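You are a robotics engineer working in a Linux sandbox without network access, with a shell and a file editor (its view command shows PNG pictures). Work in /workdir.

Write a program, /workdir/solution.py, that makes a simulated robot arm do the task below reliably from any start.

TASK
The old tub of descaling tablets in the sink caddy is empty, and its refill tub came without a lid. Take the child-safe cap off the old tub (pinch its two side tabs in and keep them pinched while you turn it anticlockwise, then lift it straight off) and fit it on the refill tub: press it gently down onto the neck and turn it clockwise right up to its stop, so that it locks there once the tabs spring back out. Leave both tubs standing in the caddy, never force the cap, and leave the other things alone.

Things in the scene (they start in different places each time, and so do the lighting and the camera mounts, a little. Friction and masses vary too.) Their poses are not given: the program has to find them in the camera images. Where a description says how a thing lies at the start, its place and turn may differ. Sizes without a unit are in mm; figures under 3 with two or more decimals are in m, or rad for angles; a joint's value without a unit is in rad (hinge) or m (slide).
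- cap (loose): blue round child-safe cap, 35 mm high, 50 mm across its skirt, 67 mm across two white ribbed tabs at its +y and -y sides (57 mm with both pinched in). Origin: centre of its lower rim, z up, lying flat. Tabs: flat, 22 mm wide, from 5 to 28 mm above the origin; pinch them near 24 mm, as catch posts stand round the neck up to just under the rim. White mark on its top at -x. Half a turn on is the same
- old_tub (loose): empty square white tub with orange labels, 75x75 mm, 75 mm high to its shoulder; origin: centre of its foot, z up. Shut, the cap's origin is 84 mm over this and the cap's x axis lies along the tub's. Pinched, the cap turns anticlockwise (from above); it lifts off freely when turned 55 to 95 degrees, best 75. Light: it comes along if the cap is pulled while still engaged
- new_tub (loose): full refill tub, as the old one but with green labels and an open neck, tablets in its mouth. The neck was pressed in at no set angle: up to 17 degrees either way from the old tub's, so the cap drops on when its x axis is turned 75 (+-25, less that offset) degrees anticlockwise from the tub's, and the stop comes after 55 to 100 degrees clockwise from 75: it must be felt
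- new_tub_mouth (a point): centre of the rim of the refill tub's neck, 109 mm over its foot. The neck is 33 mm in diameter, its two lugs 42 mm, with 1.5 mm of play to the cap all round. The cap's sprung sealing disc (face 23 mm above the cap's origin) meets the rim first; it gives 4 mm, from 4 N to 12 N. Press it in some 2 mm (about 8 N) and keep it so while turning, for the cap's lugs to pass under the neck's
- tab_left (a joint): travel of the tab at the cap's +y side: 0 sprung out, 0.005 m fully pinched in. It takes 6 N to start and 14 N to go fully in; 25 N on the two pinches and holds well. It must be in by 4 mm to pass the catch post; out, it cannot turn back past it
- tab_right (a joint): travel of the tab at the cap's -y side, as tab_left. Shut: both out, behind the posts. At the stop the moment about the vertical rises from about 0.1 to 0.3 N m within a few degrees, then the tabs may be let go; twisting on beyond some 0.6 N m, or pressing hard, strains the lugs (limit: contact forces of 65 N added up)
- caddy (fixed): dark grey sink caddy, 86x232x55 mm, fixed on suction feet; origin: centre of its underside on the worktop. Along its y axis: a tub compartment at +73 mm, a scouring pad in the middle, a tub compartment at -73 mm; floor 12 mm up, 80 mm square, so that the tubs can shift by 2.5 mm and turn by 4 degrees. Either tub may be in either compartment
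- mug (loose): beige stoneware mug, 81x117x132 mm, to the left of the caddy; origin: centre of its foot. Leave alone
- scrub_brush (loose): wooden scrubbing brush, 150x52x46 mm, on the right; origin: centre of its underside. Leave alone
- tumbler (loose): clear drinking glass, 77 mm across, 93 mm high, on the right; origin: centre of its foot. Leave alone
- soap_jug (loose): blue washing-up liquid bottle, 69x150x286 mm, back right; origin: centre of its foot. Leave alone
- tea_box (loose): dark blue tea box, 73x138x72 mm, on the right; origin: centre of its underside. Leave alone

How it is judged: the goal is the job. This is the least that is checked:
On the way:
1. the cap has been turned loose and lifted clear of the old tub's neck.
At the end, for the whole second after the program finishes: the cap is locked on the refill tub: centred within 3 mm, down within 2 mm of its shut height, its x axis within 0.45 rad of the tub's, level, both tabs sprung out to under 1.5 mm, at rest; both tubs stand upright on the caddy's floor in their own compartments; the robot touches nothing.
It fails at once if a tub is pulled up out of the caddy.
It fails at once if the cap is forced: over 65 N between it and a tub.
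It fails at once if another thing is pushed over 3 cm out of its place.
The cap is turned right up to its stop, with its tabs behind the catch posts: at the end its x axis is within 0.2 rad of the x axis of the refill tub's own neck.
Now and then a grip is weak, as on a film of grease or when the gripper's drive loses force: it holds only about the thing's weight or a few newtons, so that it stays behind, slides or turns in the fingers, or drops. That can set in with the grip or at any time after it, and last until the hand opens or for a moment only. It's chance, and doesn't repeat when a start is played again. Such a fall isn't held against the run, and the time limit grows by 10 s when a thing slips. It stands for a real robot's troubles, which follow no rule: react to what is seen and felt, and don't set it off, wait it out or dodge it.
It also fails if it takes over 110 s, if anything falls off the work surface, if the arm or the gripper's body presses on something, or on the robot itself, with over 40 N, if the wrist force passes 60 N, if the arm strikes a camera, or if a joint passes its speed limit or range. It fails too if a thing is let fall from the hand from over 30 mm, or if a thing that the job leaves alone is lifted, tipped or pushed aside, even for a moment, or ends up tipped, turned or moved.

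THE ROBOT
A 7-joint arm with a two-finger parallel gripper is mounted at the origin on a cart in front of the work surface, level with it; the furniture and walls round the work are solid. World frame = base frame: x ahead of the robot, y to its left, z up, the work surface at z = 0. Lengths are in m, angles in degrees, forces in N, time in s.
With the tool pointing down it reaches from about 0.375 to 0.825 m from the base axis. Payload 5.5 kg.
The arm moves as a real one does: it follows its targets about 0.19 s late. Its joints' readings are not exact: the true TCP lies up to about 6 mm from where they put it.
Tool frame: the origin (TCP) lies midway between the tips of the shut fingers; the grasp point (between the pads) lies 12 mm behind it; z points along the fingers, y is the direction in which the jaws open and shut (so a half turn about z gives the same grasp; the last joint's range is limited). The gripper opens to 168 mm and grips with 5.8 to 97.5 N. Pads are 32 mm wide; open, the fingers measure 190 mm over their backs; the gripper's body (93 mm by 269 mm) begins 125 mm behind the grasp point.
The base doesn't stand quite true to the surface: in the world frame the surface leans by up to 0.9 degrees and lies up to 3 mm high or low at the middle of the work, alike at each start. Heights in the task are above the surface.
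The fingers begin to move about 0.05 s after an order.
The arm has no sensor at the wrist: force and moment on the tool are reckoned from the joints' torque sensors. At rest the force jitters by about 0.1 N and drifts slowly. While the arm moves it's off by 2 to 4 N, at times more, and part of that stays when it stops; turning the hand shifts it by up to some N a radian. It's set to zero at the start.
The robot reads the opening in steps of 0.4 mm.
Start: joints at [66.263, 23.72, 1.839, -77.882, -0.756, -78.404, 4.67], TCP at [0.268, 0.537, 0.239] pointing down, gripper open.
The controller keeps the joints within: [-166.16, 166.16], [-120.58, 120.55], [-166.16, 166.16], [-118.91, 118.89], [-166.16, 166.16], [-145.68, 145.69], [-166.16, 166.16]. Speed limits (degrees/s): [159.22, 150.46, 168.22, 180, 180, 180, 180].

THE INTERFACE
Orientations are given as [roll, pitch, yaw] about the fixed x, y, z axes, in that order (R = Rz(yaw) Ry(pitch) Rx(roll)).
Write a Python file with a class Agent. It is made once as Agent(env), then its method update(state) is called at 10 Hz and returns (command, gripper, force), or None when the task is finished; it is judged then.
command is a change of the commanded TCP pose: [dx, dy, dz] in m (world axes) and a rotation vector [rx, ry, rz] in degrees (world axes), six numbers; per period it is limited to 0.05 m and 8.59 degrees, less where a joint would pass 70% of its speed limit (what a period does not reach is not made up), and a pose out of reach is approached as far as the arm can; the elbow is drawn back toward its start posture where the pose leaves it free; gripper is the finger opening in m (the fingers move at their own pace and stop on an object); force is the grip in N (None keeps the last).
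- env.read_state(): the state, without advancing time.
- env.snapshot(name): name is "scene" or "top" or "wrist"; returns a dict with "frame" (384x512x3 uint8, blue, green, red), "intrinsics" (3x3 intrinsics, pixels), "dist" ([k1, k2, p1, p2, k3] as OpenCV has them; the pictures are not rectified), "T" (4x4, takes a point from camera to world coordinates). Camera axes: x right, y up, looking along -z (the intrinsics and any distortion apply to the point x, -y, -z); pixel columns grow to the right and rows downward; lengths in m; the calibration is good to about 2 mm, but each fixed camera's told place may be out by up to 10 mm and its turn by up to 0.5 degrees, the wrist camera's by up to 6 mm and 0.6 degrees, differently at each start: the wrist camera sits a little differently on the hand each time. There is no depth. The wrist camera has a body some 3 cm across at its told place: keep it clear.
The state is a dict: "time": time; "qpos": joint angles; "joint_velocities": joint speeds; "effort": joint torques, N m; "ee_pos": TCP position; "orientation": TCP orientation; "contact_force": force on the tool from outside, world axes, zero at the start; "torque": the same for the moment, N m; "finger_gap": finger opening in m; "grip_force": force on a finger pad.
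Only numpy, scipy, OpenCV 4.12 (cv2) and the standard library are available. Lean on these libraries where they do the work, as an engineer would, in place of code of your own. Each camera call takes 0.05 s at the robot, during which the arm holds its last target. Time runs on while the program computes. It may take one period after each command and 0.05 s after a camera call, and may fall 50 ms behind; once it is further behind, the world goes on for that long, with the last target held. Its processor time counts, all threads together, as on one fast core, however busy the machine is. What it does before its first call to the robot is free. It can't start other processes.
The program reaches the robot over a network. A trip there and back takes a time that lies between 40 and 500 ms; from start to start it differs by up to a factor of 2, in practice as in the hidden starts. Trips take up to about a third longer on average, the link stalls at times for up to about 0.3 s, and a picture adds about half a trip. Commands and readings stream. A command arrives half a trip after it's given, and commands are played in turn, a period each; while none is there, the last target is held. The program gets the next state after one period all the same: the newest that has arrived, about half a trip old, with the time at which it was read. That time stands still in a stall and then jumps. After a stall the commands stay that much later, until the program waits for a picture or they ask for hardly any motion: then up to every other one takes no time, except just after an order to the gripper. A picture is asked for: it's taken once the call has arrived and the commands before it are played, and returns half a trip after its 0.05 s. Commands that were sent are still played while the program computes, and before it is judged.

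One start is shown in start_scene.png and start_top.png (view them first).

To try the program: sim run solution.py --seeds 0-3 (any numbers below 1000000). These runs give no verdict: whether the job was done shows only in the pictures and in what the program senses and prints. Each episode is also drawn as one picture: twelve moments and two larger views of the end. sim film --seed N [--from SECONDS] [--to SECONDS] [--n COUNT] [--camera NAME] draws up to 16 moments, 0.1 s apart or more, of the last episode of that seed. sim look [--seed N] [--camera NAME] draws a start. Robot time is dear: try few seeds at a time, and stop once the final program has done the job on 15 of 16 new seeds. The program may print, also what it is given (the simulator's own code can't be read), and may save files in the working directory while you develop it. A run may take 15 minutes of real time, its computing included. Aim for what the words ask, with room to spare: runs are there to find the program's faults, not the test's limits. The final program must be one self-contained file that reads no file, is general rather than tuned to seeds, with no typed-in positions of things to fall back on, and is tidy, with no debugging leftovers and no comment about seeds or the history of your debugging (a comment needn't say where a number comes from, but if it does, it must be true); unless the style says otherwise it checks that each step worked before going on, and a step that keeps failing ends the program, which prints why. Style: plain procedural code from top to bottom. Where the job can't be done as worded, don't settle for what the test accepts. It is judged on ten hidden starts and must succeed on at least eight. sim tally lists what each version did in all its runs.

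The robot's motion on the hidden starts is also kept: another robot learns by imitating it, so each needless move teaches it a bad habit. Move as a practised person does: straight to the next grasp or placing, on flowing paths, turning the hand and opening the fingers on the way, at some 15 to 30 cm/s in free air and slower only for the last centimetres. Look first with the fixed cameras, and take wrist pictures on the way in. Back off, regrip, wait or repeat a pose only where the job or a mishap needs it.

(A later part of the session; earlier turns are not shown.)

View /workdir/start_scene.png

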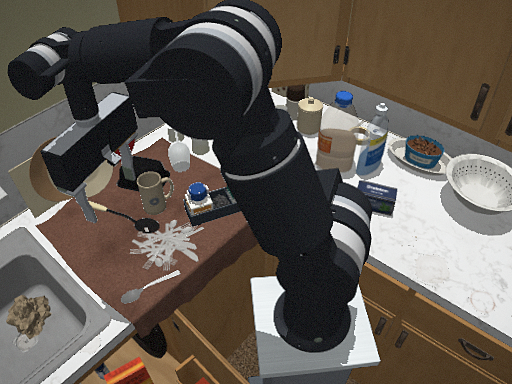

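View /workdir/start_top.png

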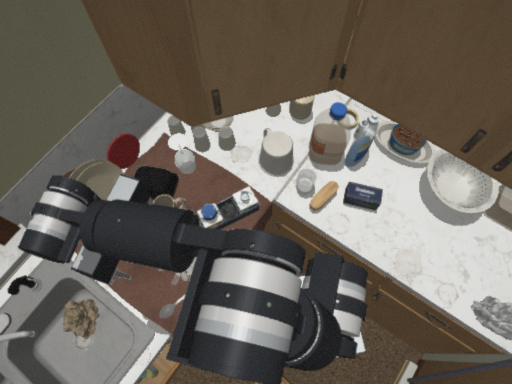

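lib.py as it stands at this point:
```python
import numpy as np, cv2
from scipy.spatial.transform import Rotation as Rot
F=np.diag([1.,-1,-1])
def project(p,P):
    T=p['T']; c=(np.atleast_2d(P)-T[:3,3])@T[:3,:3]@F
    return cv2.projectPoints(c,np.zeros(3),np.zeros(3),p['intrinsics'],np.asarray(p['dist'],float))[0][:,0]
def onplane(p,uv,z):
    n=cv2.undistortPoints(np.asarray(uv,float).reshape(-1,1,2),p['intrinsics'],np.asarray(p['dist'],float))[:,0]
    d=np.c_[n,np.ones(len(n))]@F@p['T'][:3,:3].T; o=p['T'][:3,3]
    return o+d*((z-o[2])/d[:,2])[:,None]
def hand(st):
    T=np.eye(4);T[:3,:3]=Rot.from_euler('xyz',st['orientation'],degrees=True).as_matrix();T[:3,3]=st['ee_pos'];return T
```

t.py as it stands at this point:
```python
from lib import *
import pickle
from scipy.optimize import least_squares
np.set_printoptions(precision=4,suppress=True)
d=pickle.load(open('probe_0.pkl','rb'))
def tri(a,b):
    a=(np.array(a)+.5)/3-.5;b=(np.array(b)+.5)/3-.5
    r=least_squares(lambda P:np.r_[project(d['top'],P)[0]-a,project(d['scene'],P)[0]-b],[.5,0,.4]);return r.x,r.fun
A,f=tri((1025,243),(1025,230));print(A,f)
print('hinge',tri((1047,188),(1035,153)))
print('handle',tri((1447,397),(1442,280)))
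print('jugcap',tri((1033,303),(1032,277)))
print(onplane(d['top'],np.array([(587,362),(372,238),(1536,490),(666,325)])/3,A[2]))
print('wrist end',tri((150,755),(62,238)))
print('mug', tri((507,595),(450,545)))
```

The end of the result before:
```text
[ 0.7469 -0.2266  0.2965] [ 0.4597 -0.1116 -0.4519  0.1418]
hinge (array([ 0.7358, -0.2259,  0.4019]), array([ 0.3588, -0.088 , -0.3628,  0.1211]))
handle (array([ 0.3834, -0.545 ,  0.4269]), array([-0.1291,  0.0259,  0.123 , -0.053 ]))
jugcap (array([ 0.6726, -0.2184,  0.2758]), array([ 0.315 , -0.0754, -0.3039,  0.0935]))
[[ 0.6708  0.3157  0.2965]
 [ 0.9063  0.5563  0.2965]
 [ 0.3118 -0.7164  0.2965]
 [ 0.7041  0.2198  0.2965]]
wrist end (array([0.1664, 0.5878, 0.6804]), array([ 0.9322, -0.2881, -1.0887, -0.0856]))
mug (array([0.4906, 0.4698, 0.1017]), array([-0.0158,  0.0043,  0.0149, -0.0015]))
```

```bash
cd /workdir; cat > probe.py <<'E'
import numpy as np, cv2, pickle
from scipy.spatial.transform import Rotation as Rot
np.set_printoptions(precision=4, suppress=True)
class Agent:
    def __init__(s, env):
        s.env=env; s.st=env.read_state(); s.p=np.array(s.st['ee_pos']); s.R=Rot.from_euler('xyz',s.st['orientation'],degrees=True); s.g=0.168
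        s.log=[]; s.pics=[]; s.gen=s.job()
    def move(s,p,e,g=None,v=0.2):
        if g is not None: s.g=g
        d=np.array(p)-s.p; R=Rot.from_euler('xyz',e,degrees=True); dy=(R*s.R.inv()).as_rotvec(degrees=True)
        n=int(max(np.linalg.norm(d)/v,np.linalg.norm(dy)/50,0.3)*15)+1
        u=np.linspace(0,1,n+1); u=u*u*(3-2*u)
        for k in np.diff(u):
            s.p=s.p+d*k; s.R=Rot.from_rotvec(dy*k,degrees=True)*s.R
            yield np.r_[d*k,dy*k]
    def wait(s,n):
        for i in range(n): yield np.zeros(6)
    def snap(s,n='wrist'):
        p=s.env.snapshot(n); p['name']=n; p['st']=s.env.read_state(); s.pics.append(p); print(len(s.pics)-1,n,p['st']['time'],s.p,p['st']['ee_pos'],p['st']['orientation'],p['st']['qpos'],p['st']['contact_force'],p['st']['torque'])
        pickle.dump((s.pics,s.log),open('data/p0.pkl','wb'))
    def job(s):
        c=np.array([0.5628,0.1761]); n=np.array([0.4753,0.2941])
        for xy,z,e,cams in [((.42,.36),0.26,(180,0,20),'w'),(n,0.17,(180,0,37),'wts'),(n,0.17,(180,0,112),'w'),((.5,.2),0.18,(180,0,37),'w'),((.48,.1),0.2,(180,-25,0),'wts'),((.42,.2),0.22,(160,0,0),'w'),((.4,.3),0.22,(200,0,60),'wt')]:
            yield from s.move([*xy,z],e,0.09)
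            yield from s.wait(2)
            for k in cams: s.snap({'w':'wrist','t':'top','s':'scene'}[k])
    def update(s,st):
        s.st=st
        c=next(s.gen,None)
        s.log.append((st,s.p.copy(),s.R.as_matrix()))
        return None if c is None else (c,s.g,25)
E
sim run probe.py --seeds 0; python3 -c "
import pickle,cv2,numpy as np
P,_=pickle.load(open('data/p0.pkl','rb'))
im=[p['frame'] for p in P]; im+=[im[0]*0]*(12-len(im))
cv2.imwrite('m.png',np.vstack([np.hstack(im[k*3:k*3+3]) for k in range(4)]))"
```

View /workdir/m.png

```text
seed 0: stopped at 9.79 s: the arm or the gripper's body pressed on something with over 40 N (gripper body/arm wrist3 on corner_cabinet_c9) (9.79 s)
  peaks (forces smoothed over 0.04 s; joint_speed as a share of its limit): {'wrist_N': 40.6, 'joint_speed': 0.26}
  printed:
    0 wrist 2.4 [0.42 0.36 0.26] [0.4201 0.3614 0.2612] [-179.8642   -0.1167   19.9892] [ 51.0921  20.0188  -8.3255 -80.8984   2.9732 -79.1305  22.7209] [ 2.0108  0.2121 -3.4524] [-0.1579 -0.352  -0.1061]
    1 wrist 4.1667 [0.4753 0.2941 0.17  ] [0.4751 0.295  0.1715] [-179.9863   -0.1138   37.0207] [ 40.0731  23.0191  -5.2858 -89.3114   2.2508 -67.6595  -2.6664] [-0.1387  0.0833  0.0774] [ 0.0211  0.0227 -0.0013]
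    2 top 4.7333 [0.4753 0.2941 0.17  ] [0.4755 0.2943 0.1706] [179.9942  -0.0617  36.9906] [ 39.9991  23.094   -5.2796 -89.3399   2.233  -67.6073  -2.699 ] [ 0.0344  0.0819 -0.2502] [ 0.0071 -0.0105  0.0015]
    3 scene 5.3 [0.4753 0.2941 0.17  ] [0.4754 0.2945 0.1705] [-179.9939   -0.0605   37.0173] [ 39.9953  23.0943  -5.2477 -89.3425   2.2325 -67.6049  -2.7   ] [ 0.1074 -0.1097 -0.2357] [-0.0367 -0.0201 -0.0122]
    4 wrist 8.3583 [0.4753 0.2941 0.17  ] [0.475  0.2924 0.1694] [-179.878     0.0553  111.9589] [ 32.2005  20.6539   5.0919 -92.2305  -1.9678 -67.3346 -74.2294] [-2.8153  0.3779 -0.5713] [ 0.0946  0.4471 -0.0498]
seed 0 drawn, picture: /workdir/pics/film_3_0.png
1 run
```

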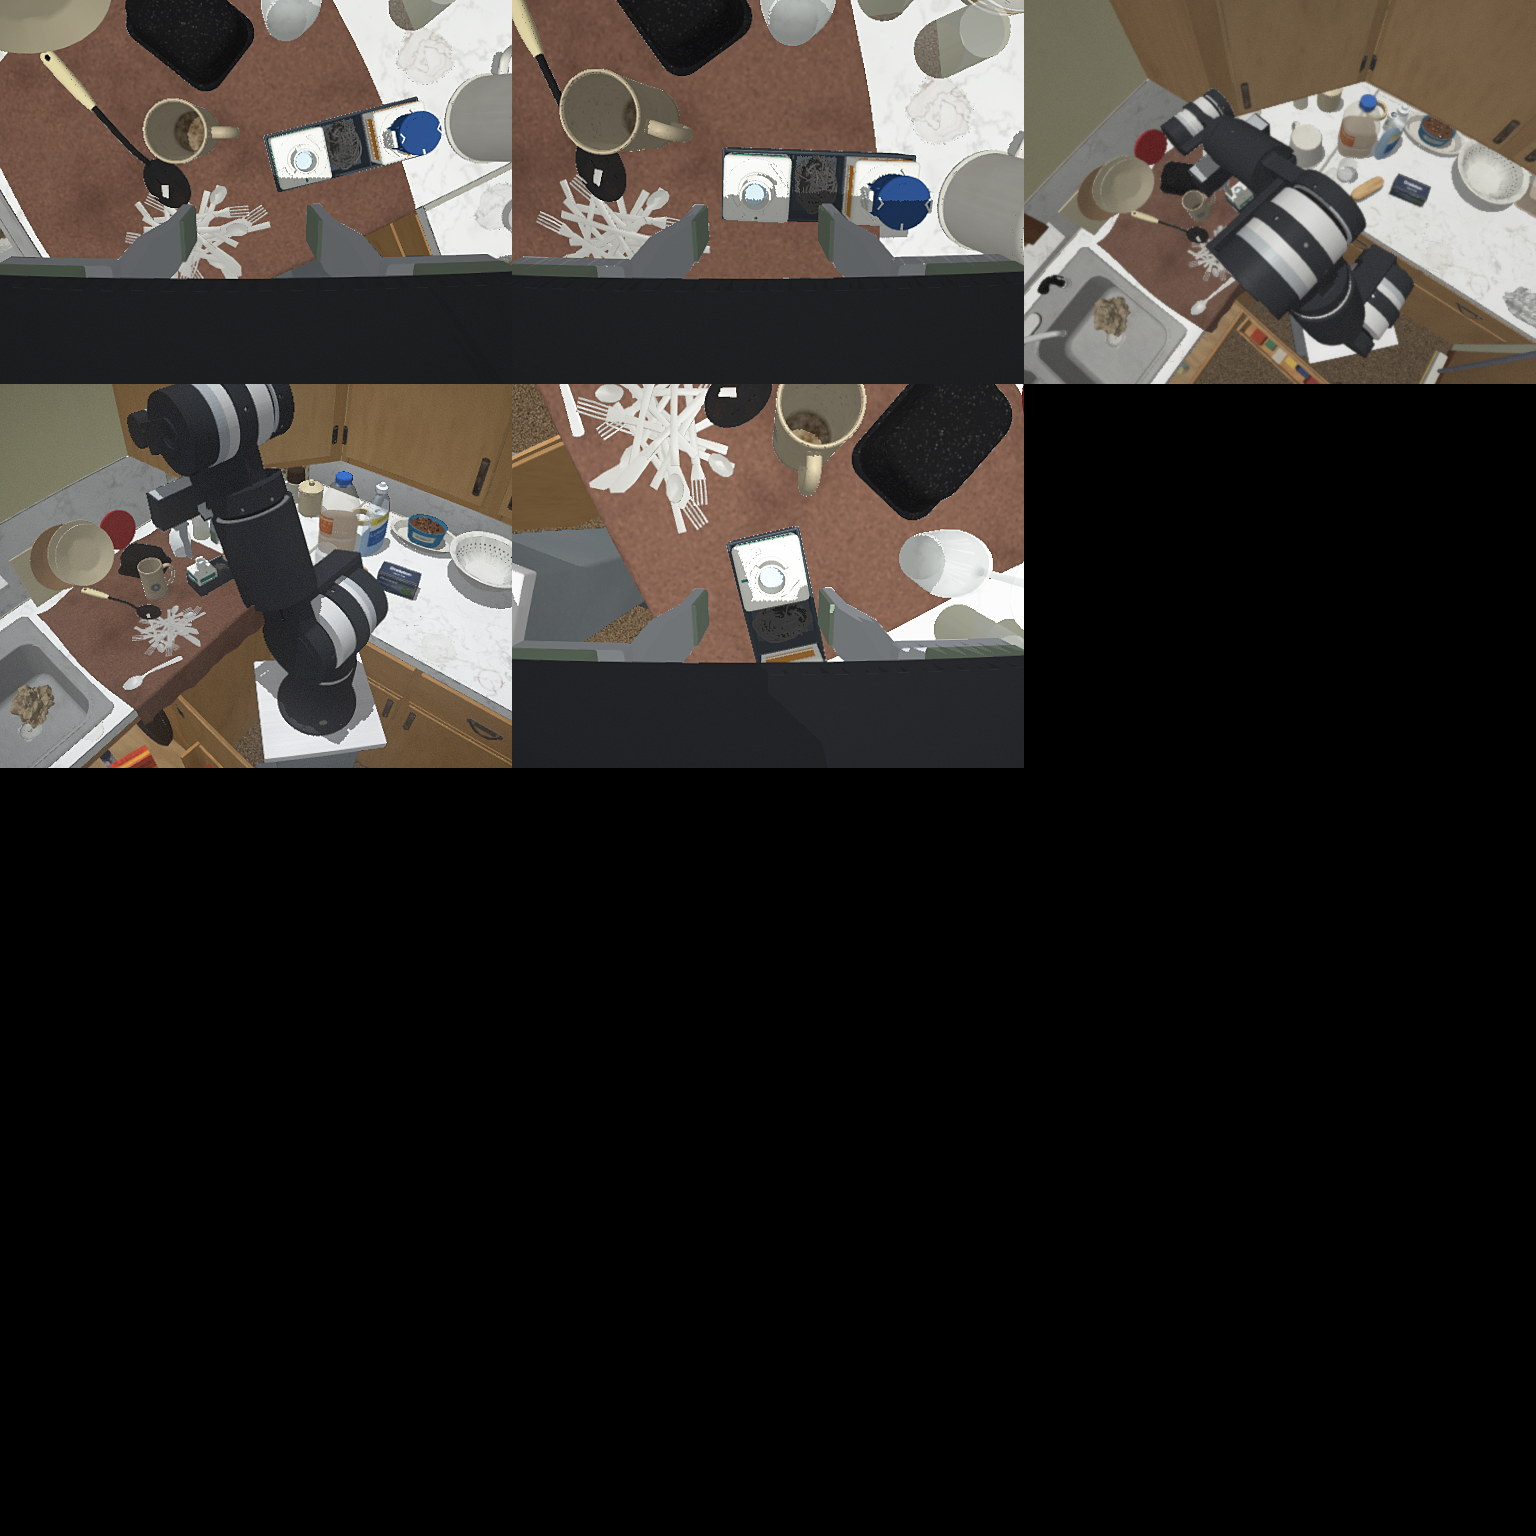

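```bash
cd /workdir; cp data/p0.pkl data/pA.pkl; sim film --seed 0 --from 9.5 --to 9.8 --n 4 --camera top
python3 - <<'E'
import re
s=open('probe.py').read()
a=s.index("        for xy,z,e,cams in"); b=s.index("\n",a)
s=s[:a]+"        for xy,z,e,cams in [((.33,.42),0.24,(180,0,90),'ts'),((.46,.30),0.24,(180,-35,0),'wts'),((.48,.15),0.17,(180,-45,0),'wt'),((.48,.0),0.24,(180,-35,0),'wts'),((.40,.0),0.22,(160,0,0),'wts'),((.40,-.1),0.22,(180,0,-30),'wts')]:"+s[b:]
open('probe.py','w').write(s)
E
sim run probe.py --seeds 0; cp data/p0.pkl data/pB.pkl; python3 -c "
import pickle,cv2,numpy as np
P,_=pickle.load(open('data/p0.pkl','rb'))
im=[p['frame'] for p in P]; im+=[im[0]*0]*(16-len(im))
cv2.imwrite('m.png',np.vstack([np.hstack(im[k*4:k*4+4]) for k in range(4)]))"
```

View /workdir/m.png

View /workdir/pics/film_3_0.png

```text
picture: /workdir/pics/part_3_0.png
seed 0: ran (20.47 s)
  peaks (forces smoothed over 0.04 s; joint_speed as a share of its limit): {'wrist_N': 2.03, 'joint_speed': 0.7}
  printed:
    0 top 1.6 [0.33 0.42 0.24] [0.3298 0.4206 0.2402] [-179.9854    0.0098   90.0319] [ 56.3361  16.2462   0.1856 -88.2381  -0.0467 -75.532  -33.5059] [-2.5472  1.4802  0.142 ] [ 0.2451  0.44   -0.0259]
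    1 scene 2.1667 [0.33 0.42 0.24] [0.3299 0.4205 0.2405] [179.9999  -0.0599  90.0358] [ 56.3362  16.1822   0.1317 -88.2731  -0.0038 -75.4948 -33.5723] [-2.0365  1.5417 -0.518 ] [ 0.2556  0.3251 -0.0376]
    2 wrist 5.8333 [0.46 0.3  0.24] [0.46   0.2997 0.2403] [-179.9532  -35.0004   -0.0761] [  90.9063    7.7923  -31.6226 -118.658   -39.5079  -43.1149   86.9222] [ 0.7749 -2.5187  1.8066] [-0.2441  0.885  -0.3162]
    3 top 6.4 [0.46 0.3  0.24] [0.4599 0.2999 0.2401] [179.9567 -35.0324   0.022 ] [  90.9807    7.8621  -31.654  -118.6578  -39.5466  -43.1153   86.9456] [ 1.0408 -2.5851  1.7387] [-0.2464  0.8583 -0.3294]
    4 scene 6.9667 [0.46 0.3  0.24] [0.4599 0.2998 0.2401] [179.953  -35.035    0.0246] [  90.9803    7.8649  -31.6553 -118.658   -39.5502  -43.1139   86.9463] [ 0.9607 -2.5482  1.7525] [-0.2452  0.8642 -0.3205]
    5 wrist 9.0333 [0.48 0.15 0.17] [0.4559 0.1669 0.1741] [176.7376 -36.6733  -1.8471] [  99.6273   70.5229  -96.0926 -118.7616   79.5067  -50.0395  -20.2621] [ 1.8813 -4.2539  2.617 ] [-0.3078  0.6921 -0.5717]
    6 top 9.5917 [0.48 0.15 0.17] [0.4558 0.1648 0.1738] [177.0121 -36.5861  -2.3259] [  99.2997   70.4795  -96.1918 -118.8684   79.7051  -50.2363  -20.421 ] [ 1.7961 -3.1511  2.6265] [-0.1624  0.6984 -0.4224]
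    7 wrist 11.6667 [ 0.48 -0.    0.24] [0.4555 0.0143 0.2437] [176.3543 -26.6523  -1.9921] [  78.9244   49.6722  -99.3111 -111.3901   61.3349  -58.6323  -34.5122] [ 0.8826 -2.3635 -0.5976] [-0.1858  0.8483 -0.2465]
    8 top 12.2333 [ 0.48 -0.    0.24] [0.4558 0.0143 0.2436] [176.4196 -26.6169  -2.0132] [  78.8306   49.5865  -99.2271 -111.3413   61.3098  -58.6346  -34.5204] [ 1.4336 -2.5481 -0.5273] [-0.2284  0.7659 -0.284 ]
    9 scene 12.8 [ 0.48 -0.    0.24] [0.4558 0.0143 0.2436] [176.4237 -26.6143  -2.0148] [  78.8287   49.5845  -99.2237 -111.3401   61.31    -58.6362  -34.519 ] [ 1.4636 -2.5    -0.4907] [-0.216   0.7536 -0.2785]
    10 wrist 14.8583 [0.4  0.   0.22] [0.3764 0.0158 0.224 ] [155.2033   7.3703  -4.4848] [ 68.0256  50.122  -71.348  -89.3956  22.9046 -82.1645  -1.5464] [ 2.924  -4.1992 -2.2346] [ 0.1494 -0.8192  0.1404]
    11 top 15.425 [0.4  0.   0.22] [0.3758 0.0137 0.2235] [155.0268   7.2579  -4.68  ] [ 68.062   49.8499 -71.0727 -89.6976  22.4729 -81.8525  -1.0991] [ 2.4739 -4.0421 -1.6565] [ 0.2016 -0.7449  0.1189]
    12 scene 16.0 [0.4  0.   0.22] [0.3758 0.0143 0.2236] [155.0939   7.2375  -4.5844] [ 68.1422  49.7799 -71.0594 -89.708   22.4704 -81.8353  -1.0968] [ 2.585  -4.3165 -1.8282] [ 0.1505 -0.7689  0.1275]
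    13 wrist 17.8667 [ 0.4  -0.1   0.22] [ 0.3771 -0.0838  0.224 ] [175.4209   8.2871 -31.5157] [ 31.5892  27.3149 -51.253  -90.961   18.6589 -81.2847   8.66  ] [ 0.8128 -6.2838 -3.7273] [-1.2476 -0.4464 -0.0761]
    14 top 18.4333 [ 0.4  -0.1   0.22] [ 0.3759 -0.0856  0.2236] [175.2475   8.3614 -31.8117] [ 31.326   27.2774 -51.0868 -91.0378  18.4542 -81.2826   8.8527] [ 2.077  -6.1694 -2.6979] [-1.1772 -0.6879 -0.107 ]
    15 scene 18.9917 [ 0.4  -0.1   0.22] [ 0.3758 -0.0857  0.2235] [175.2462   8.3695 -31.8248] [ 31.309   27.2789 -51.0786 -91.0415  18.4539 -81.2836   8.8547] [ 2.1257 -6.1566 -2.7129] [-1.1681 -0.6943 -0.1186]
seed 0 drawn, picture: /workdir/pics/film_4_0.png
1 run
```

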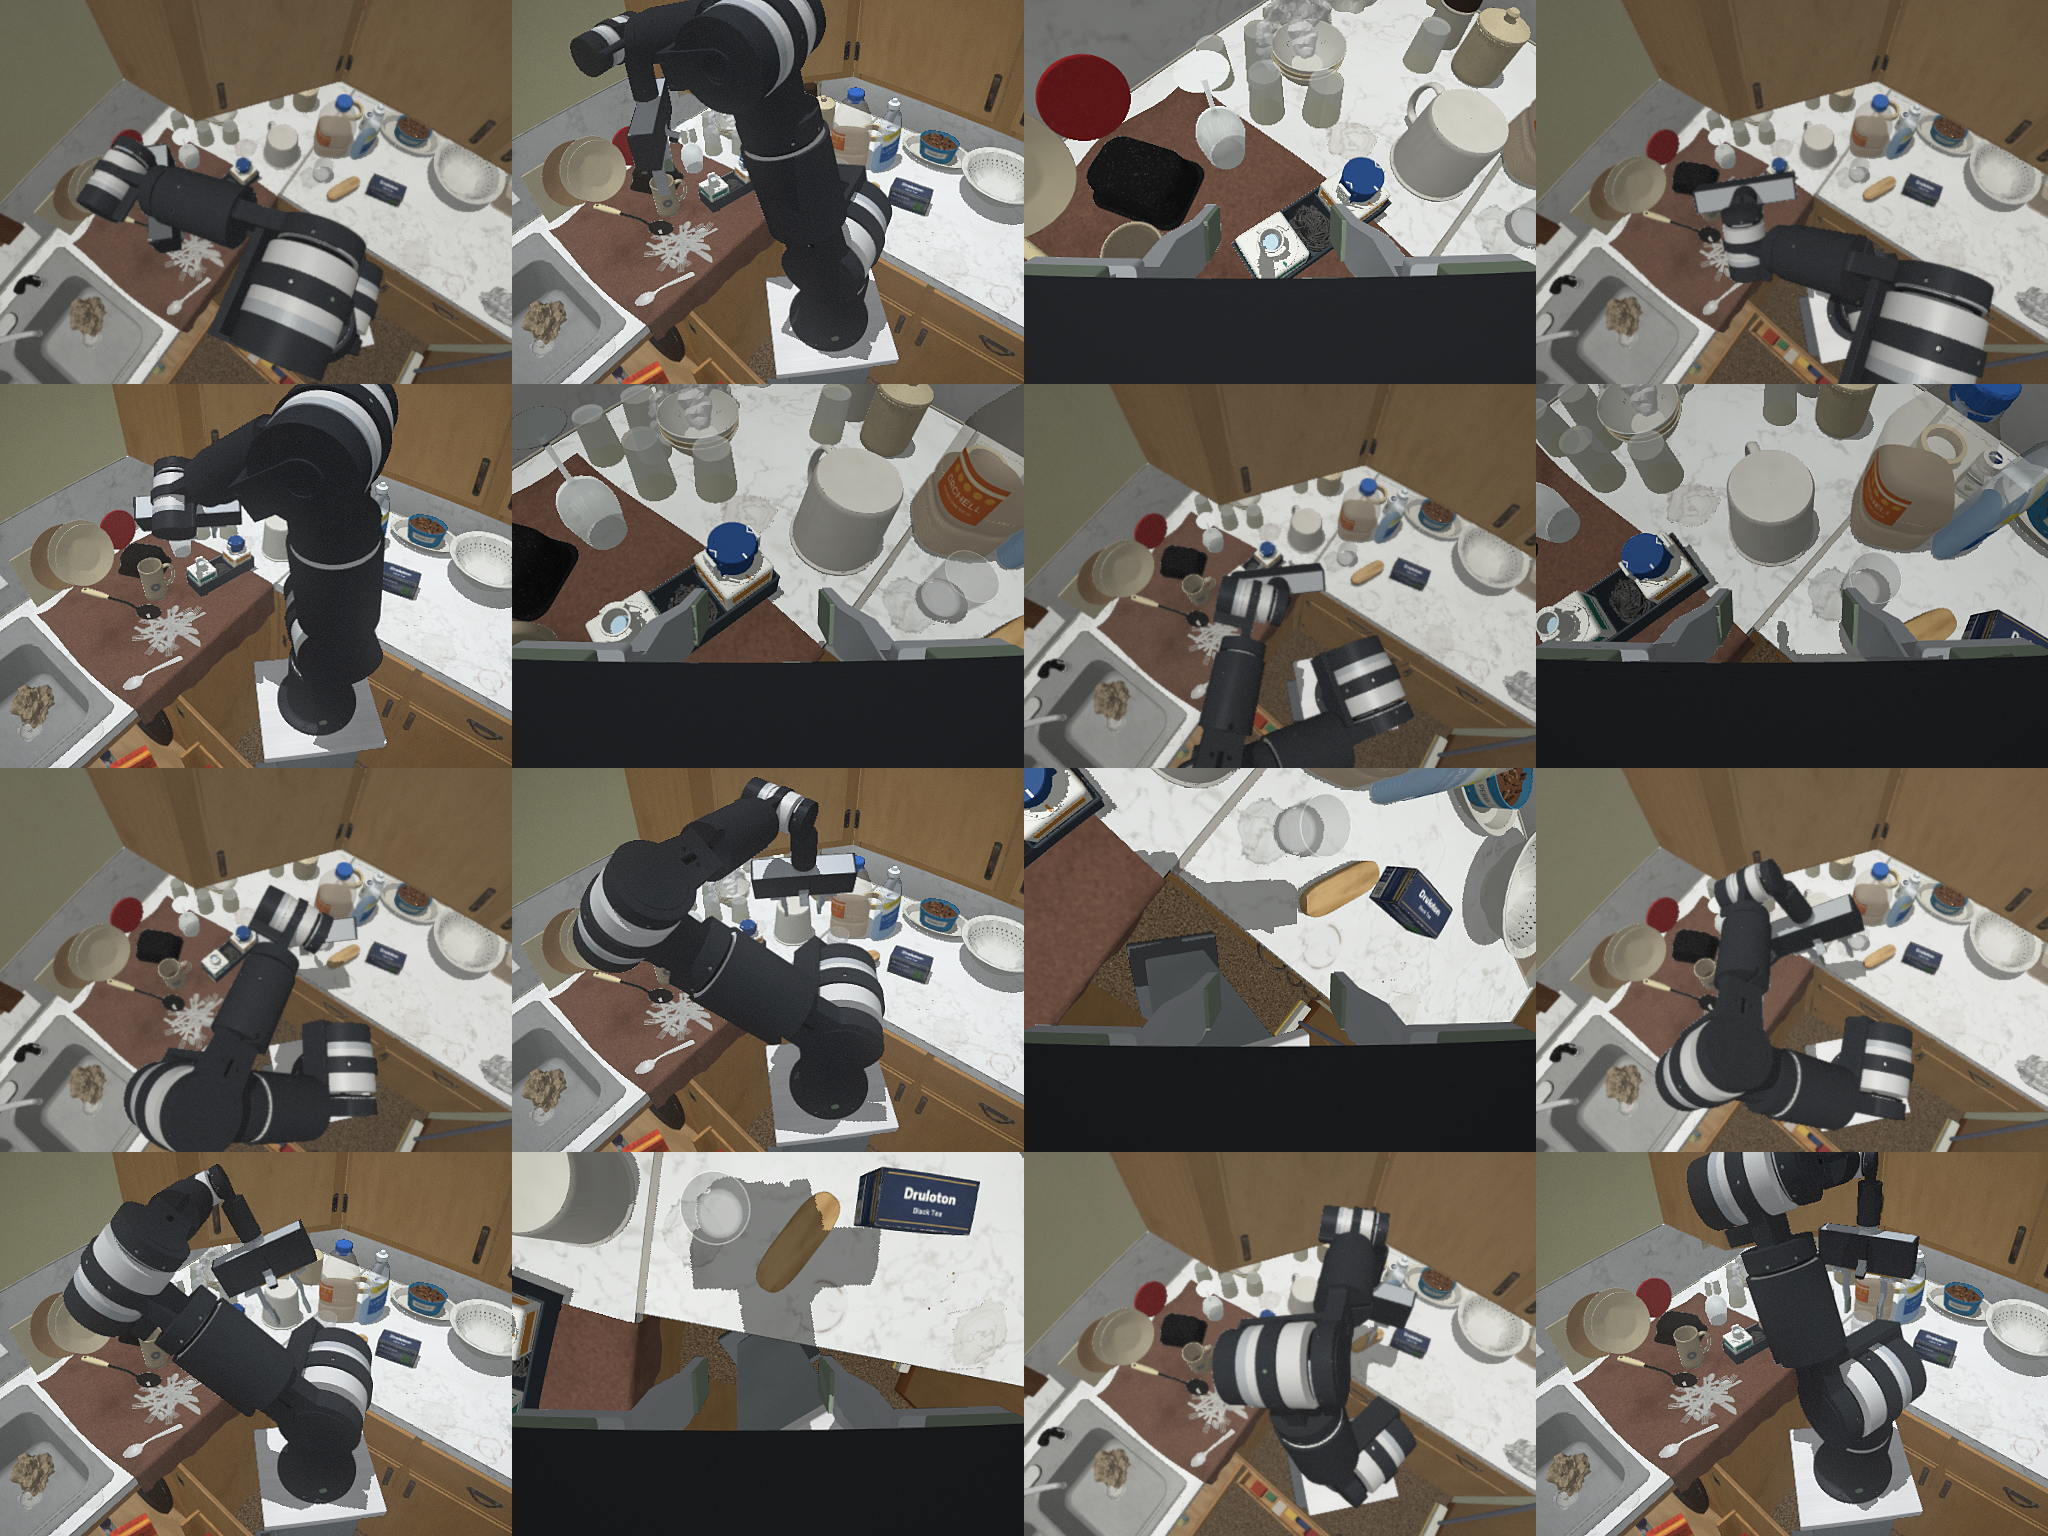

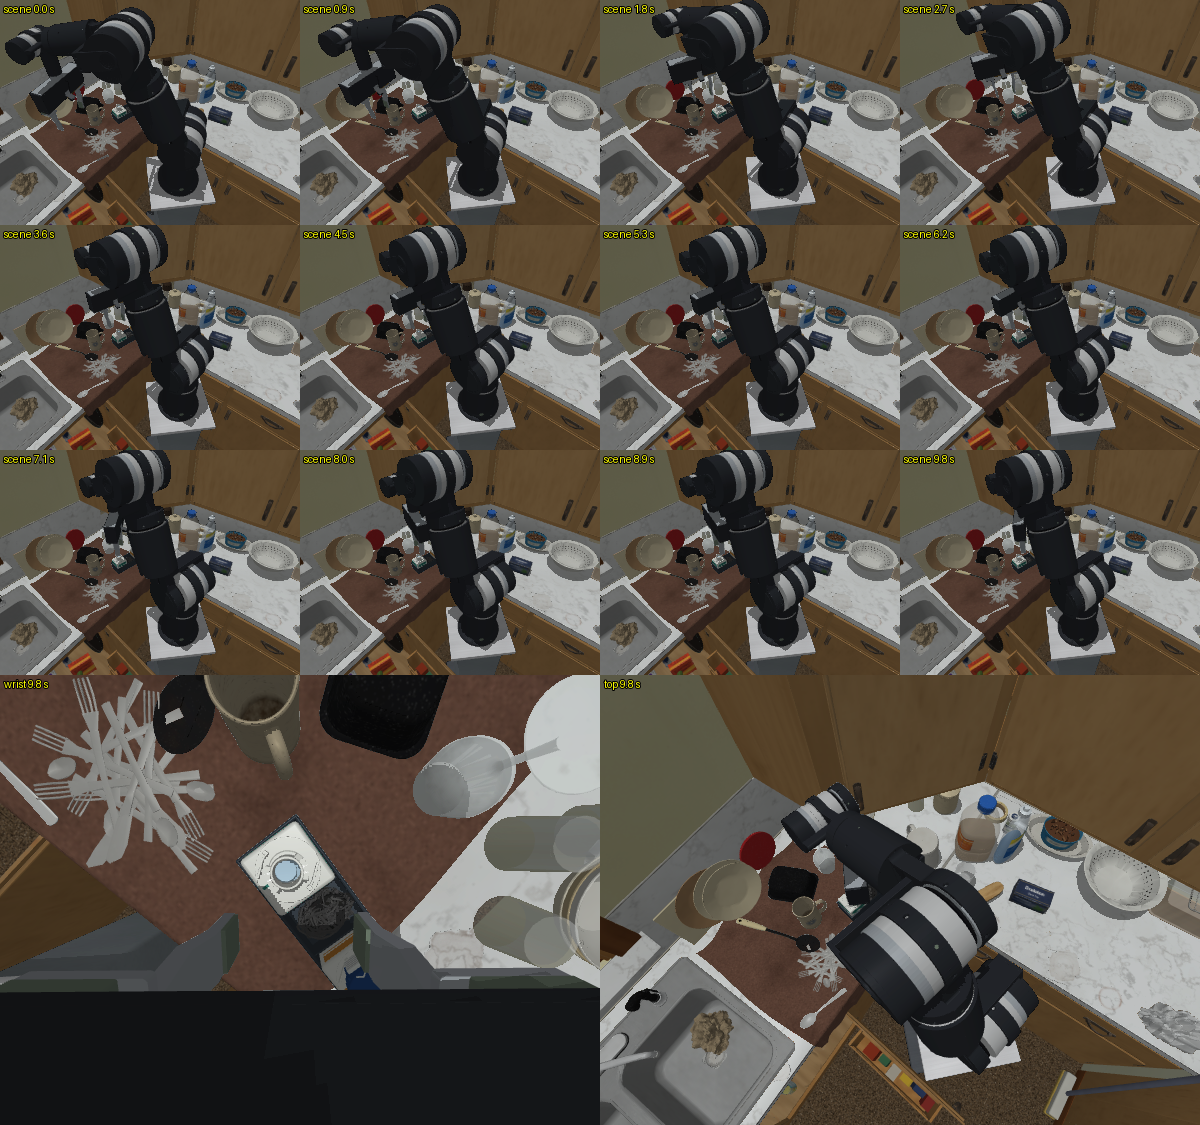

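```bash
cd /workdir; python3 - <<'E'
s=open('probe.py').read()
a=s.index("        for xy,z,e,cams in"); b=s.index("\n",a)
s=s[:a]+"        for xy,z,e,cams in [((.40,.38),0.36,(180,-20,0),'w'),((.45,.2),0.30,(180,-15,0),'w'),((.47,.05),0.42,(180,-25,0),'w'),((.48,-.1),0.33,(180,-20,0),'w')]:"+s[b:]
open('probe.py','w').write(s)
E
sim run probe.py --seeds 0; cp data/p0.pkl data/pC.pkl; cat > t.py <<'E'
from lib import *
import pickle, itertools
from scipy.optimize import least_squares
np.set_printoptions(precision=4,suppress=True)
P,_=pickle.load(open('data/pC.pkl','rb'))
im=[cv2.resize(p['frame'],None,fx=2,fy=2,interpolation=cv2.INTER_CUBIC) for p in P]
cv2.imwrite('m.png',np.vstack([np.hstack(im[k*2:k*2+2]) for k in range(2)]))
P,L=pickle.load(open('data/pB.pkl','rb'))
out=[]
for k in (1,9,12,15,3,11):
    p=P[k];H=hand(p['st']);f=cv2.resize(p['frame'],None,fx=4,fy=4,interpolation=cv2.INTER_CUBIC)
    f=(255*(f/255.)**.6).astype(np.uint8)
    C=np.array(list(itertools.product((-.0465,.0465),(-.1345,.1345),(-.137,-.227))))
    uv=project(p,C@H[:3,:3].T+H[:3,3])*4+1.5
    for i in range(8):
        for j in range(i):
            if (C[i]!=C[j]).sum()==1: cv2.line(f,tuple(uv[i].astype(int)),tuple(uv[j].astype(int)),(0,255,0),1)
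    cv2.circle(f,tuple((project(p,H[:3,3])[0]*4+1.5).astype(int)),3,(0,0,255))
    c=uv.mean(0).astype(int); out.append(cv2.getRectSubPix(f,(600,600),(float(c[0]),float(c[1]))))
cv2.imwrite('a.png',np.vstack([np.hstack(out[:3]),np.hstack(out[3:])]))
q=np.radians([l[0]['qpos'] for l in L]);Hs=np.array([hand(l[0]) for l in L])
def fk(x,q):
    ax=['z','y','z','y','z','y','z'];sg=[1,1,1,-1,1,-1,1]
    R=np.tile(np.eye(3),(len(q),1,1));p=np.zeros((len(q),3))
    for i in range(7):
        p=p+R@x[3*i:3*i+3];R=R@Rot.from_euler(ax[i],sg[i]*q[:,i]).as_matrix()
    return p+R@x[21:24],R
r=least_squares(lambda x:np.r_[(fk(x,q)[0]-Hs[:,:3,3]).ravel(),x*1e-4],np.zeros(24));print(r.x.reshape(-1,3),np.abs(r.fun).max())
print(fk(r.x,q)[1][100].T@Hs[100,:3,:3])
E
python3 t.py
```

View /workdir/m.png

View /workdir/a.png

```text
seed 0: ran (10.77 s)
  peaks (forces smoothed over 0.04 s; joint_speed as a share of its limit): {'wrist_N': 1.28, 'joint_speed': 0.25}
  printed:
    0 wrist 2.6 [0.4  0.38 0.36] [0.4    0.3806 0.3605] [-179.9741  -20.0731    0.0483] [ 73.7685   7.8109 -13.2507 -88.7447 -16.2587 -74.1708  63.8972] [ 1.8881 -0.5674 -1.4107] [-0.1548  0.5091 -0.141 ]
    1 wrist 4.8667 [0.45 0.2  0.3 ] [0.4502 0.2003 0.3007] [-179.9835  -15.0728   -0.0097] [  56.8819    1.8975  -19.6129 -100.4783   -9.2377  -65.9312   40.2548] [ 1.9427 -3.0748  0.0004] [-0.5121  0.218  -0.2786]
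    2 wrist 7.1333 [0.47 0.05 0.42] [0.4706 0.0496 0.421 ] [179.8932 -25.0647  -0.0244] [ 43.5386 -13.7777 -17.5702 -99.8053 -15.6543 -70.9907  27.8573] [ 1.197  -0.6836 -0.2813] [-0.1062  0.7172 -0.1127]
    3 wrist 9.3 [ 0.48 -0.1   0.33] [ 0.4802 -0.0993  0.3304] [179.9952 -20.0323   0.0278] [  22.1454   -3.8017  -27.7714 -100.7811    0.2782  -62.6508   -5.9965] [ 0.9998 -3.4753  1.5491] [-0.4788  0.4508 -0.294 ]
seed 0 drawn, picture: /workdir/pics/film_5_0.png
1 run
[[ 0.      0.      0.1675]
 [-0.      0.0499  0.1675]
 [ 0.      0.0499  0.236 ]
 [-0.     -0.0413  0.236 ]
 [-0.     -0.0413  0.2068]
 [ 0.     -0.0299  0.2068]
 [-0.     -0.0299  0.2222]
 [-0.     -0.      0.2222]] 2.359799929656991e-05
[[-1.  0. -0.]
 [-0. -1.  0.]
 [-0.  0.  1.]]
```

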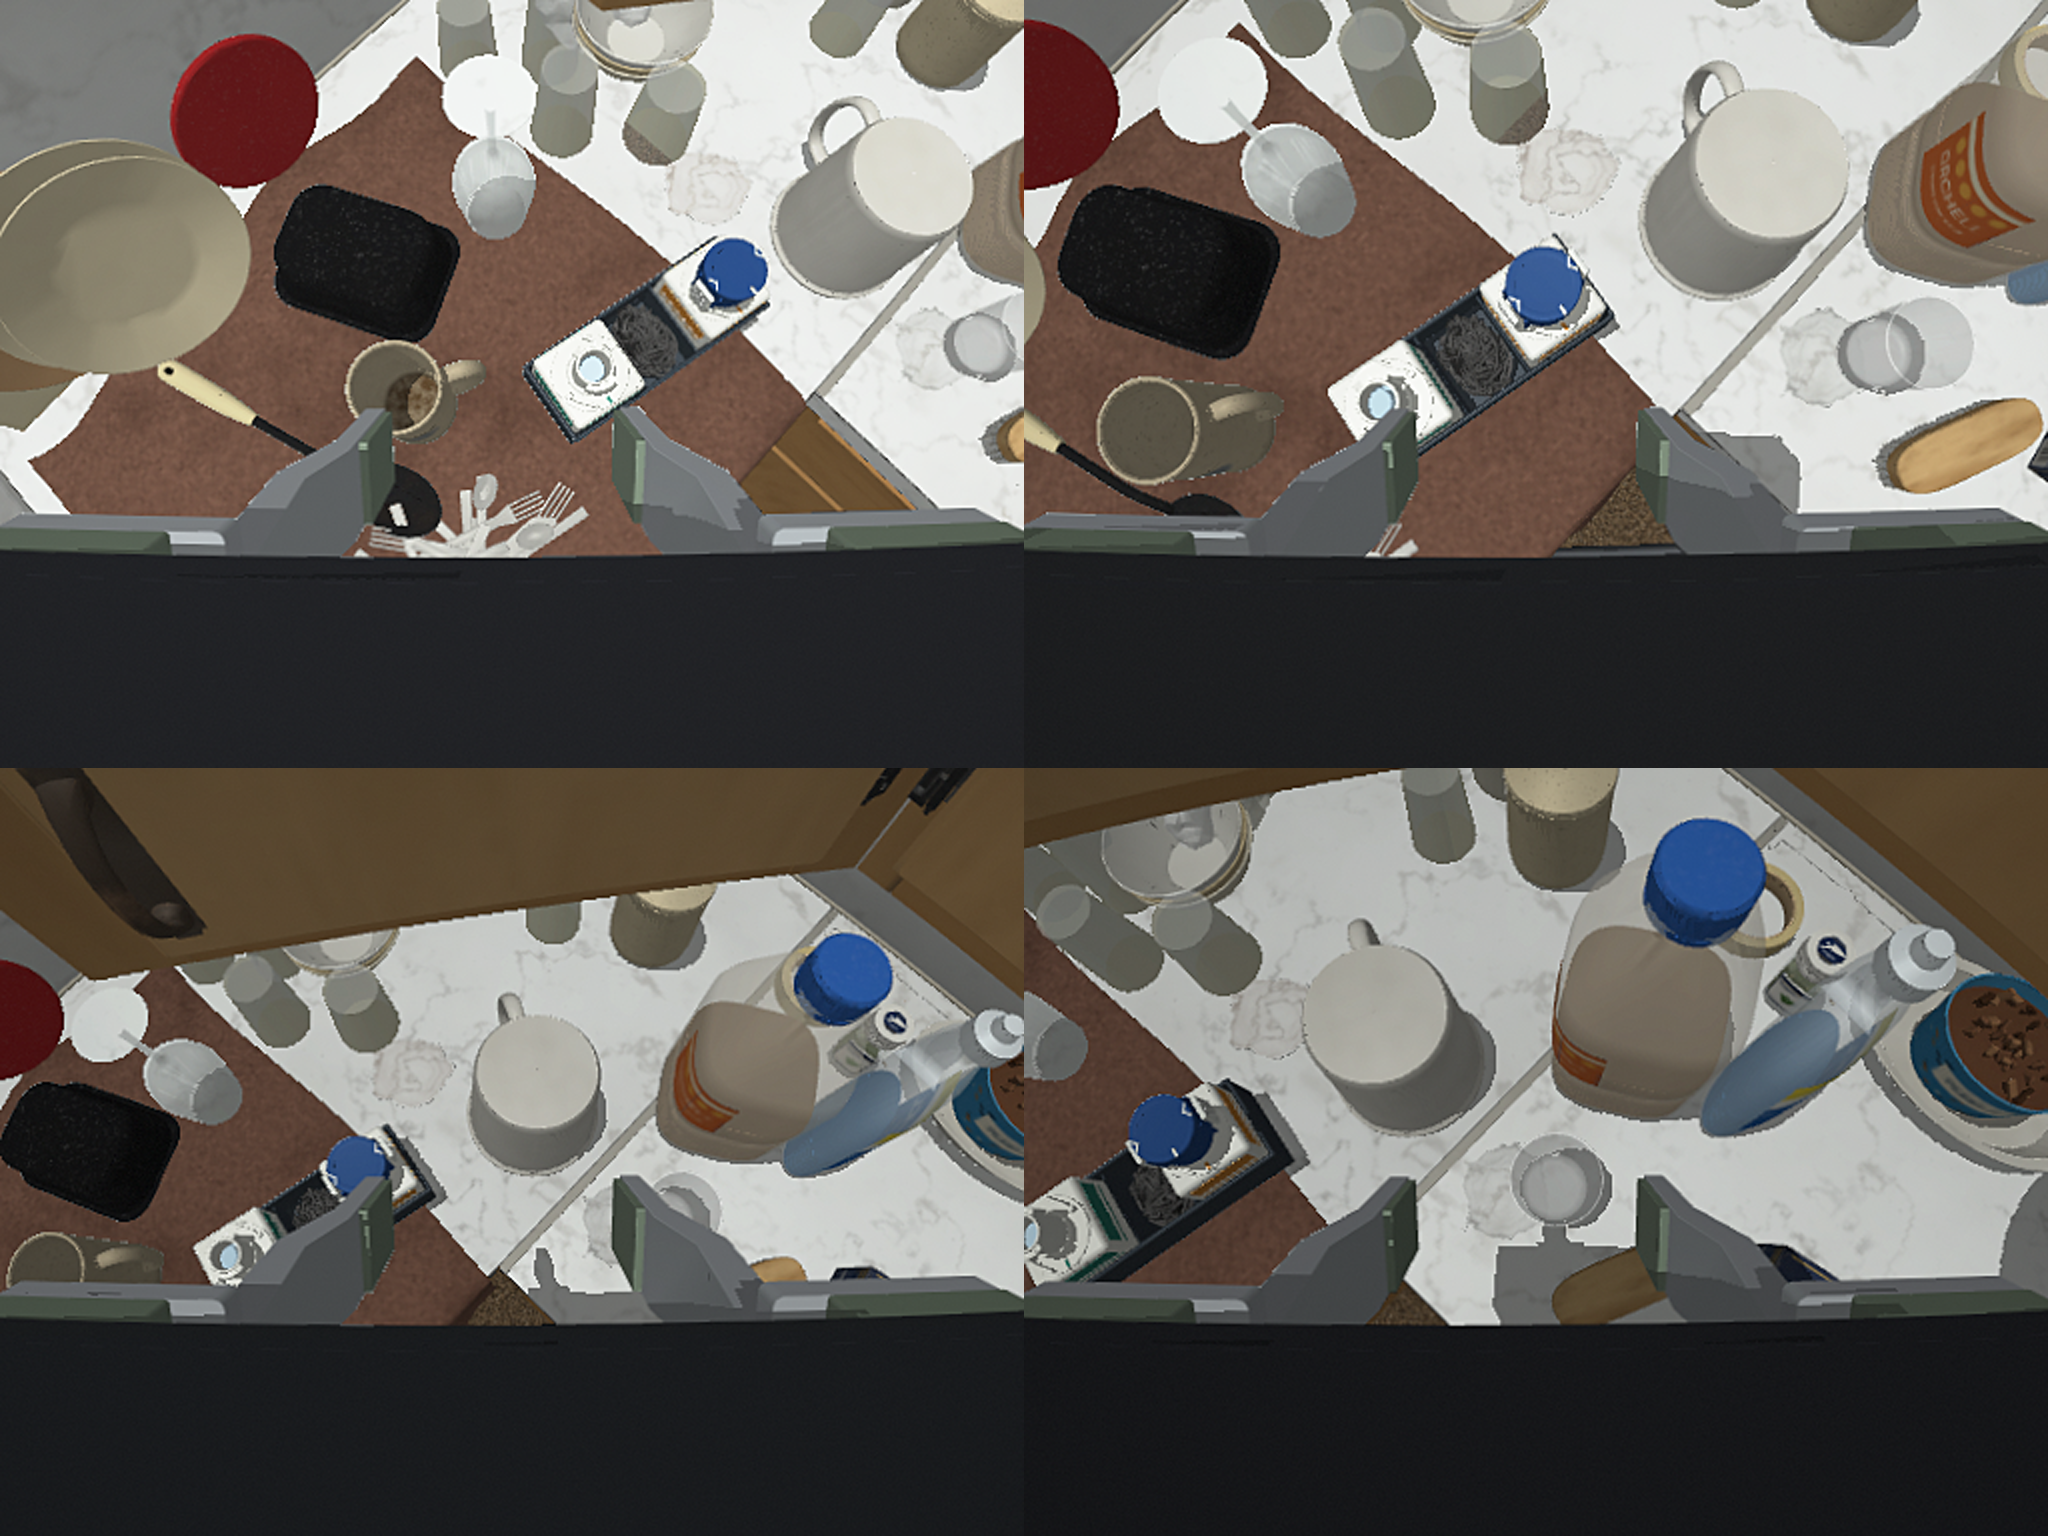

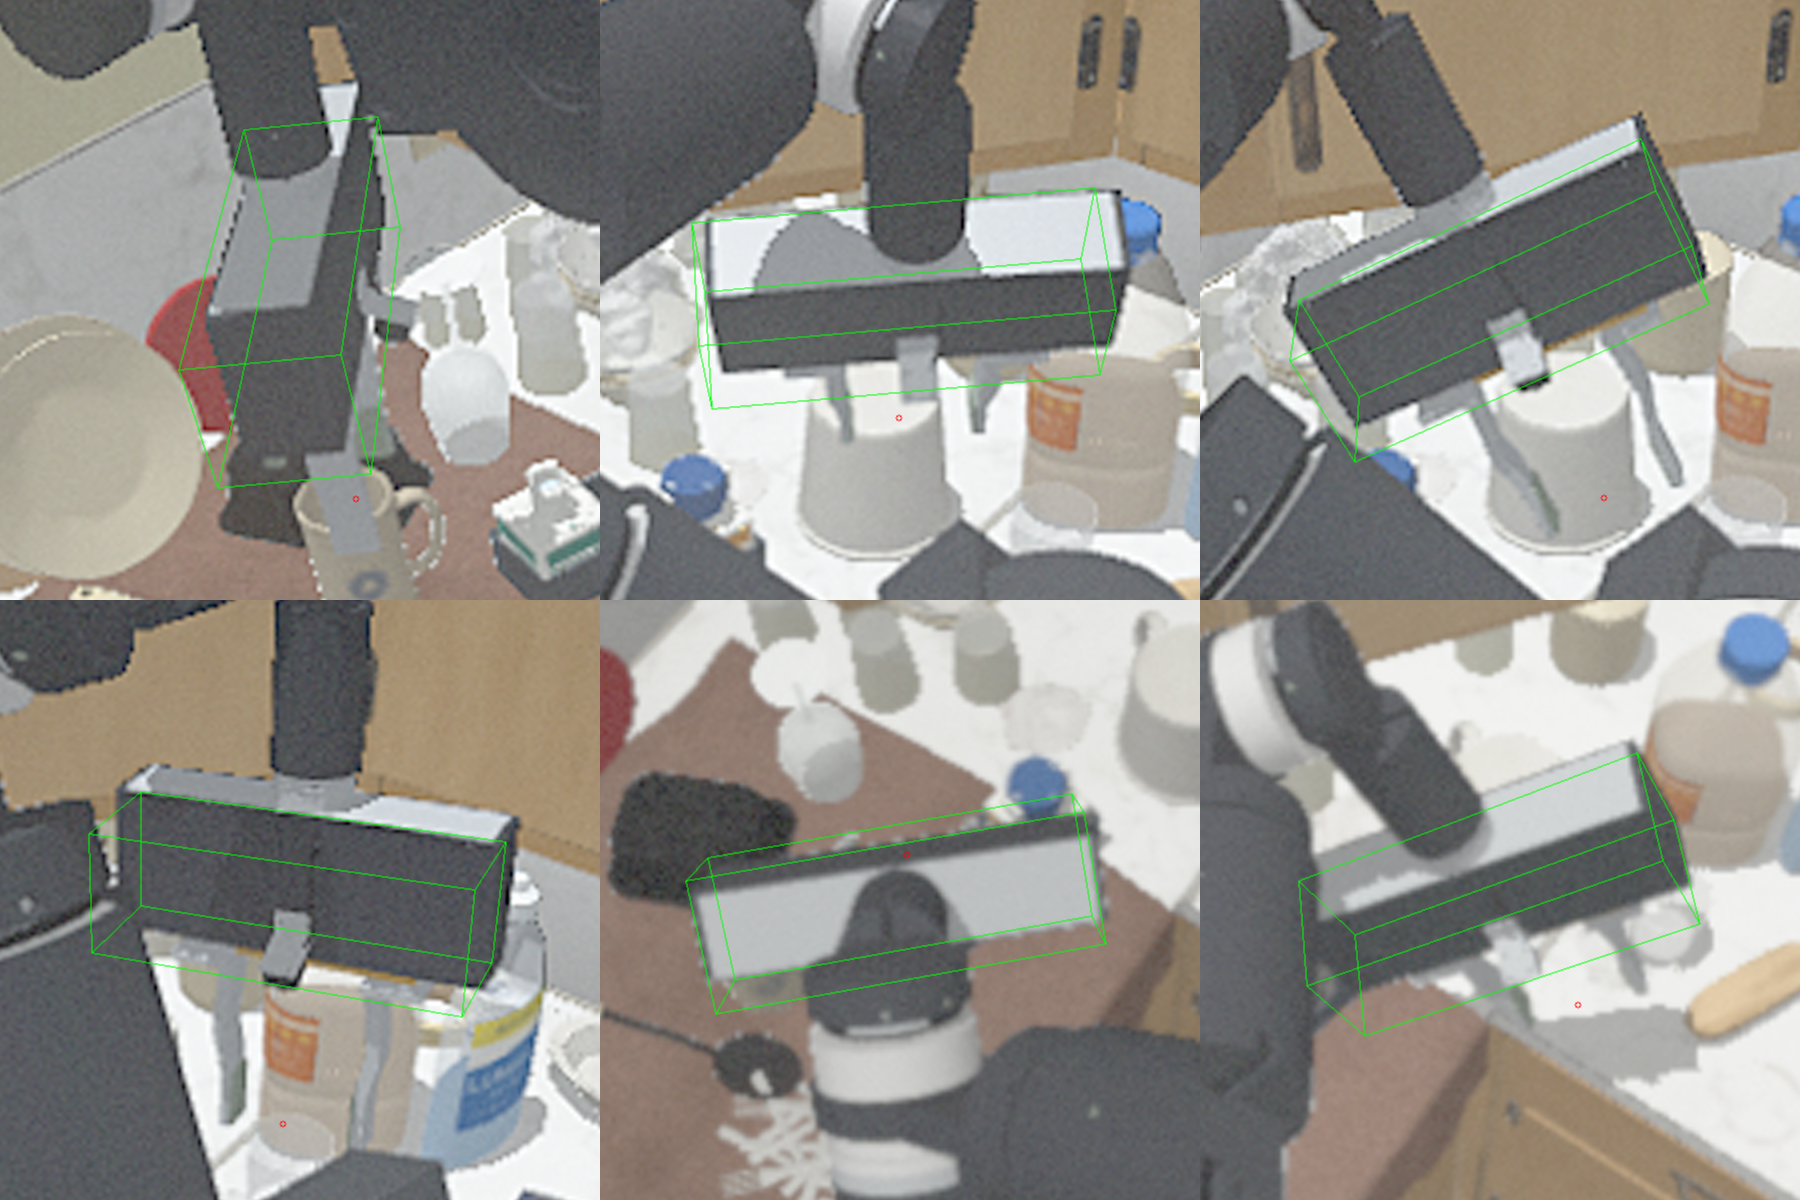

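```bash
cd /workdir; cat > t.py <<'E'
from lib import *
import pickle, itertools
from scipy.optimize import least_squares
np.set_printoptions(precision=4,suppress=True)
P,_=pickle.load(open('data/pC.pkl','rb'))
d=pickle.load(open('probe_0.pkl','rb'))
def tri(*o):
    r=least_squares(lambda X:np.concatenate([project(p,X)[0]-((np.array(u)+.5)/s-.5) for p,u,s in o]),[.6,0,.3]);return r.x,r.fun
print('L',tri((P[2],(93,210),2),(P[0],(592,10),2)))
print('L',tri((P[2],(93,210),2),(P[0],(592,10),2),(d['top'],(587,362),3)))
print('R',tri((P[2],(857,100),2),(d['top'],(1025,243),3),(d['scene'],(1025,230),3)))
print('handle low',tri((P[2],(175,165),2),(d['top'],(668,325),3)))
print('jugcap',tri((P[2],(848,198),2),(P[3],(684,96),2)))
print('bigmug top',tri((P[2],(538,303),2),(P[3],(353,247),2),(P[1],(770,175),2),(P[0],(910,178),2)))
print('wineglass base',tri((P[2],(108,255),2),(P[1],(190,90),2),(P[0],(490,95),2)))
print('mug',tri((P[2],(45,495),2),(P[1],(123,428),2),(P[0],(393,386),2)))
for z in (.34,.35,.36,.37,.38): print(z,onplane(P[3],[(0,37),(190,0)],z).ravel(),onplane(P[2],[(46,105),(428,50)],z).ravel())
for p in P: print(np.linalg.inv(hand(p['st']))@p['T'])
E
python3 t.py
```

```text
L (array([0.6444, 0.3307, 0.3115]), array([-0.3852, -1.2688,  0.2435,  1.0456]))
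L (array([0.645 , 0.3295, 0.3121]), array([ 0.1857, -1.8911,  1.2924,  0.2567, -3.625 ,  4.6535]))
R (array([ 0.7495, -0.2251,  0.2897]), array([ 0.8565, -0.5734, -0.5237,  0.6374, -1.2152,  1.4926]))
handle low (array([0.6177, 0.2199, 0.3973]), array([-0.094 , -1.0376,  0.6614,  3.1213]))
jugcap (array([ 0.6616, -0.2011,  0.289 ]), array([-0.149 ,  0.5693,  0.1015, -0.4129]))
bigmug top (array([0.638 , 0.0138, 0.1342]), array([ 1.6597,  1.5066,  1.3165, -0.1314, -7.1737, -2.9585,  5.8908,
        2.163 ]))
wineglass base (array([0.6633, 0.3926, 0.2039]), array([ 0.5863, -0.7998, -0.8226, -0.2077,  0.4463,  1.0025]))
mug (array([0.4552, 0.4721, 0.1305]), array([-0.1214,  2.09  , -0.0034, -1.3946,  0.0605, -0.299 ]))
0.34 [ 0.6489  0.1368  0.34    0.6767 -0.0476  0.34  ] [ 0.6251  0.307   0.34    0.7055 -0.187   0.34  ]
0.35 [ 0.641   0.1266  0.35    0.6676 -0.0501  0.35  ] [ 0.6192  0.299   0.35    0.6971 -0.1798  0.35  ]
0.36 [ 0.633   0.1163  0.36    0.6585 -0.0526  0.36  ] [ 0.6132  0.2909  0.36    0.6886 -0.1727  0.36  ]
0.37 [ 0.6251  0.1061  0.37    0.6494 -0.055   0.37  ] [ 0.6073  0.2828  0.37    0.6802 -0.1655  0.37  ]
0.38 [ 0.6172  0.0958  0.38    0.6403 -0.0575  0.38  ] [ 0.6014  0.2748  0.38    0.6718 -0.1584  0.38  ]
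[[ 0.002   0.9807  0.1956  0.0689]
 [ 1.     -0.0025  0.0027  0.0042]
 [ 0.0031  0.1956 -0.9807 -0.238 ]
 [ 0.      0.      0.      1.    ]]
[[-0.0067  0.9808  0.195   0.0692]
 [ 1.      0.0069 -0.0006  0.0065]
 [-0.002   0.195  -0.9808 -0.238 ]
 [ 0.      0.      0.      1.    ]]
[[-0.0016  0.9807  0.1954  0.0685]
 [ 1.      0.0018 -0.0006  0.0048]
 [-0.001   0.1954 -0.9807 -0.237 ]
 [ 0.      0.      0.      1.    ]]
[[-0.0076  0.9804  0.1969  0.0665]
 [ 1.      0.0077  0.0003  0.0068]
 [-0.0012  0.1969 -0.9804 -0.2381]
 [ 0.      0.      0.      1.    ]]
```

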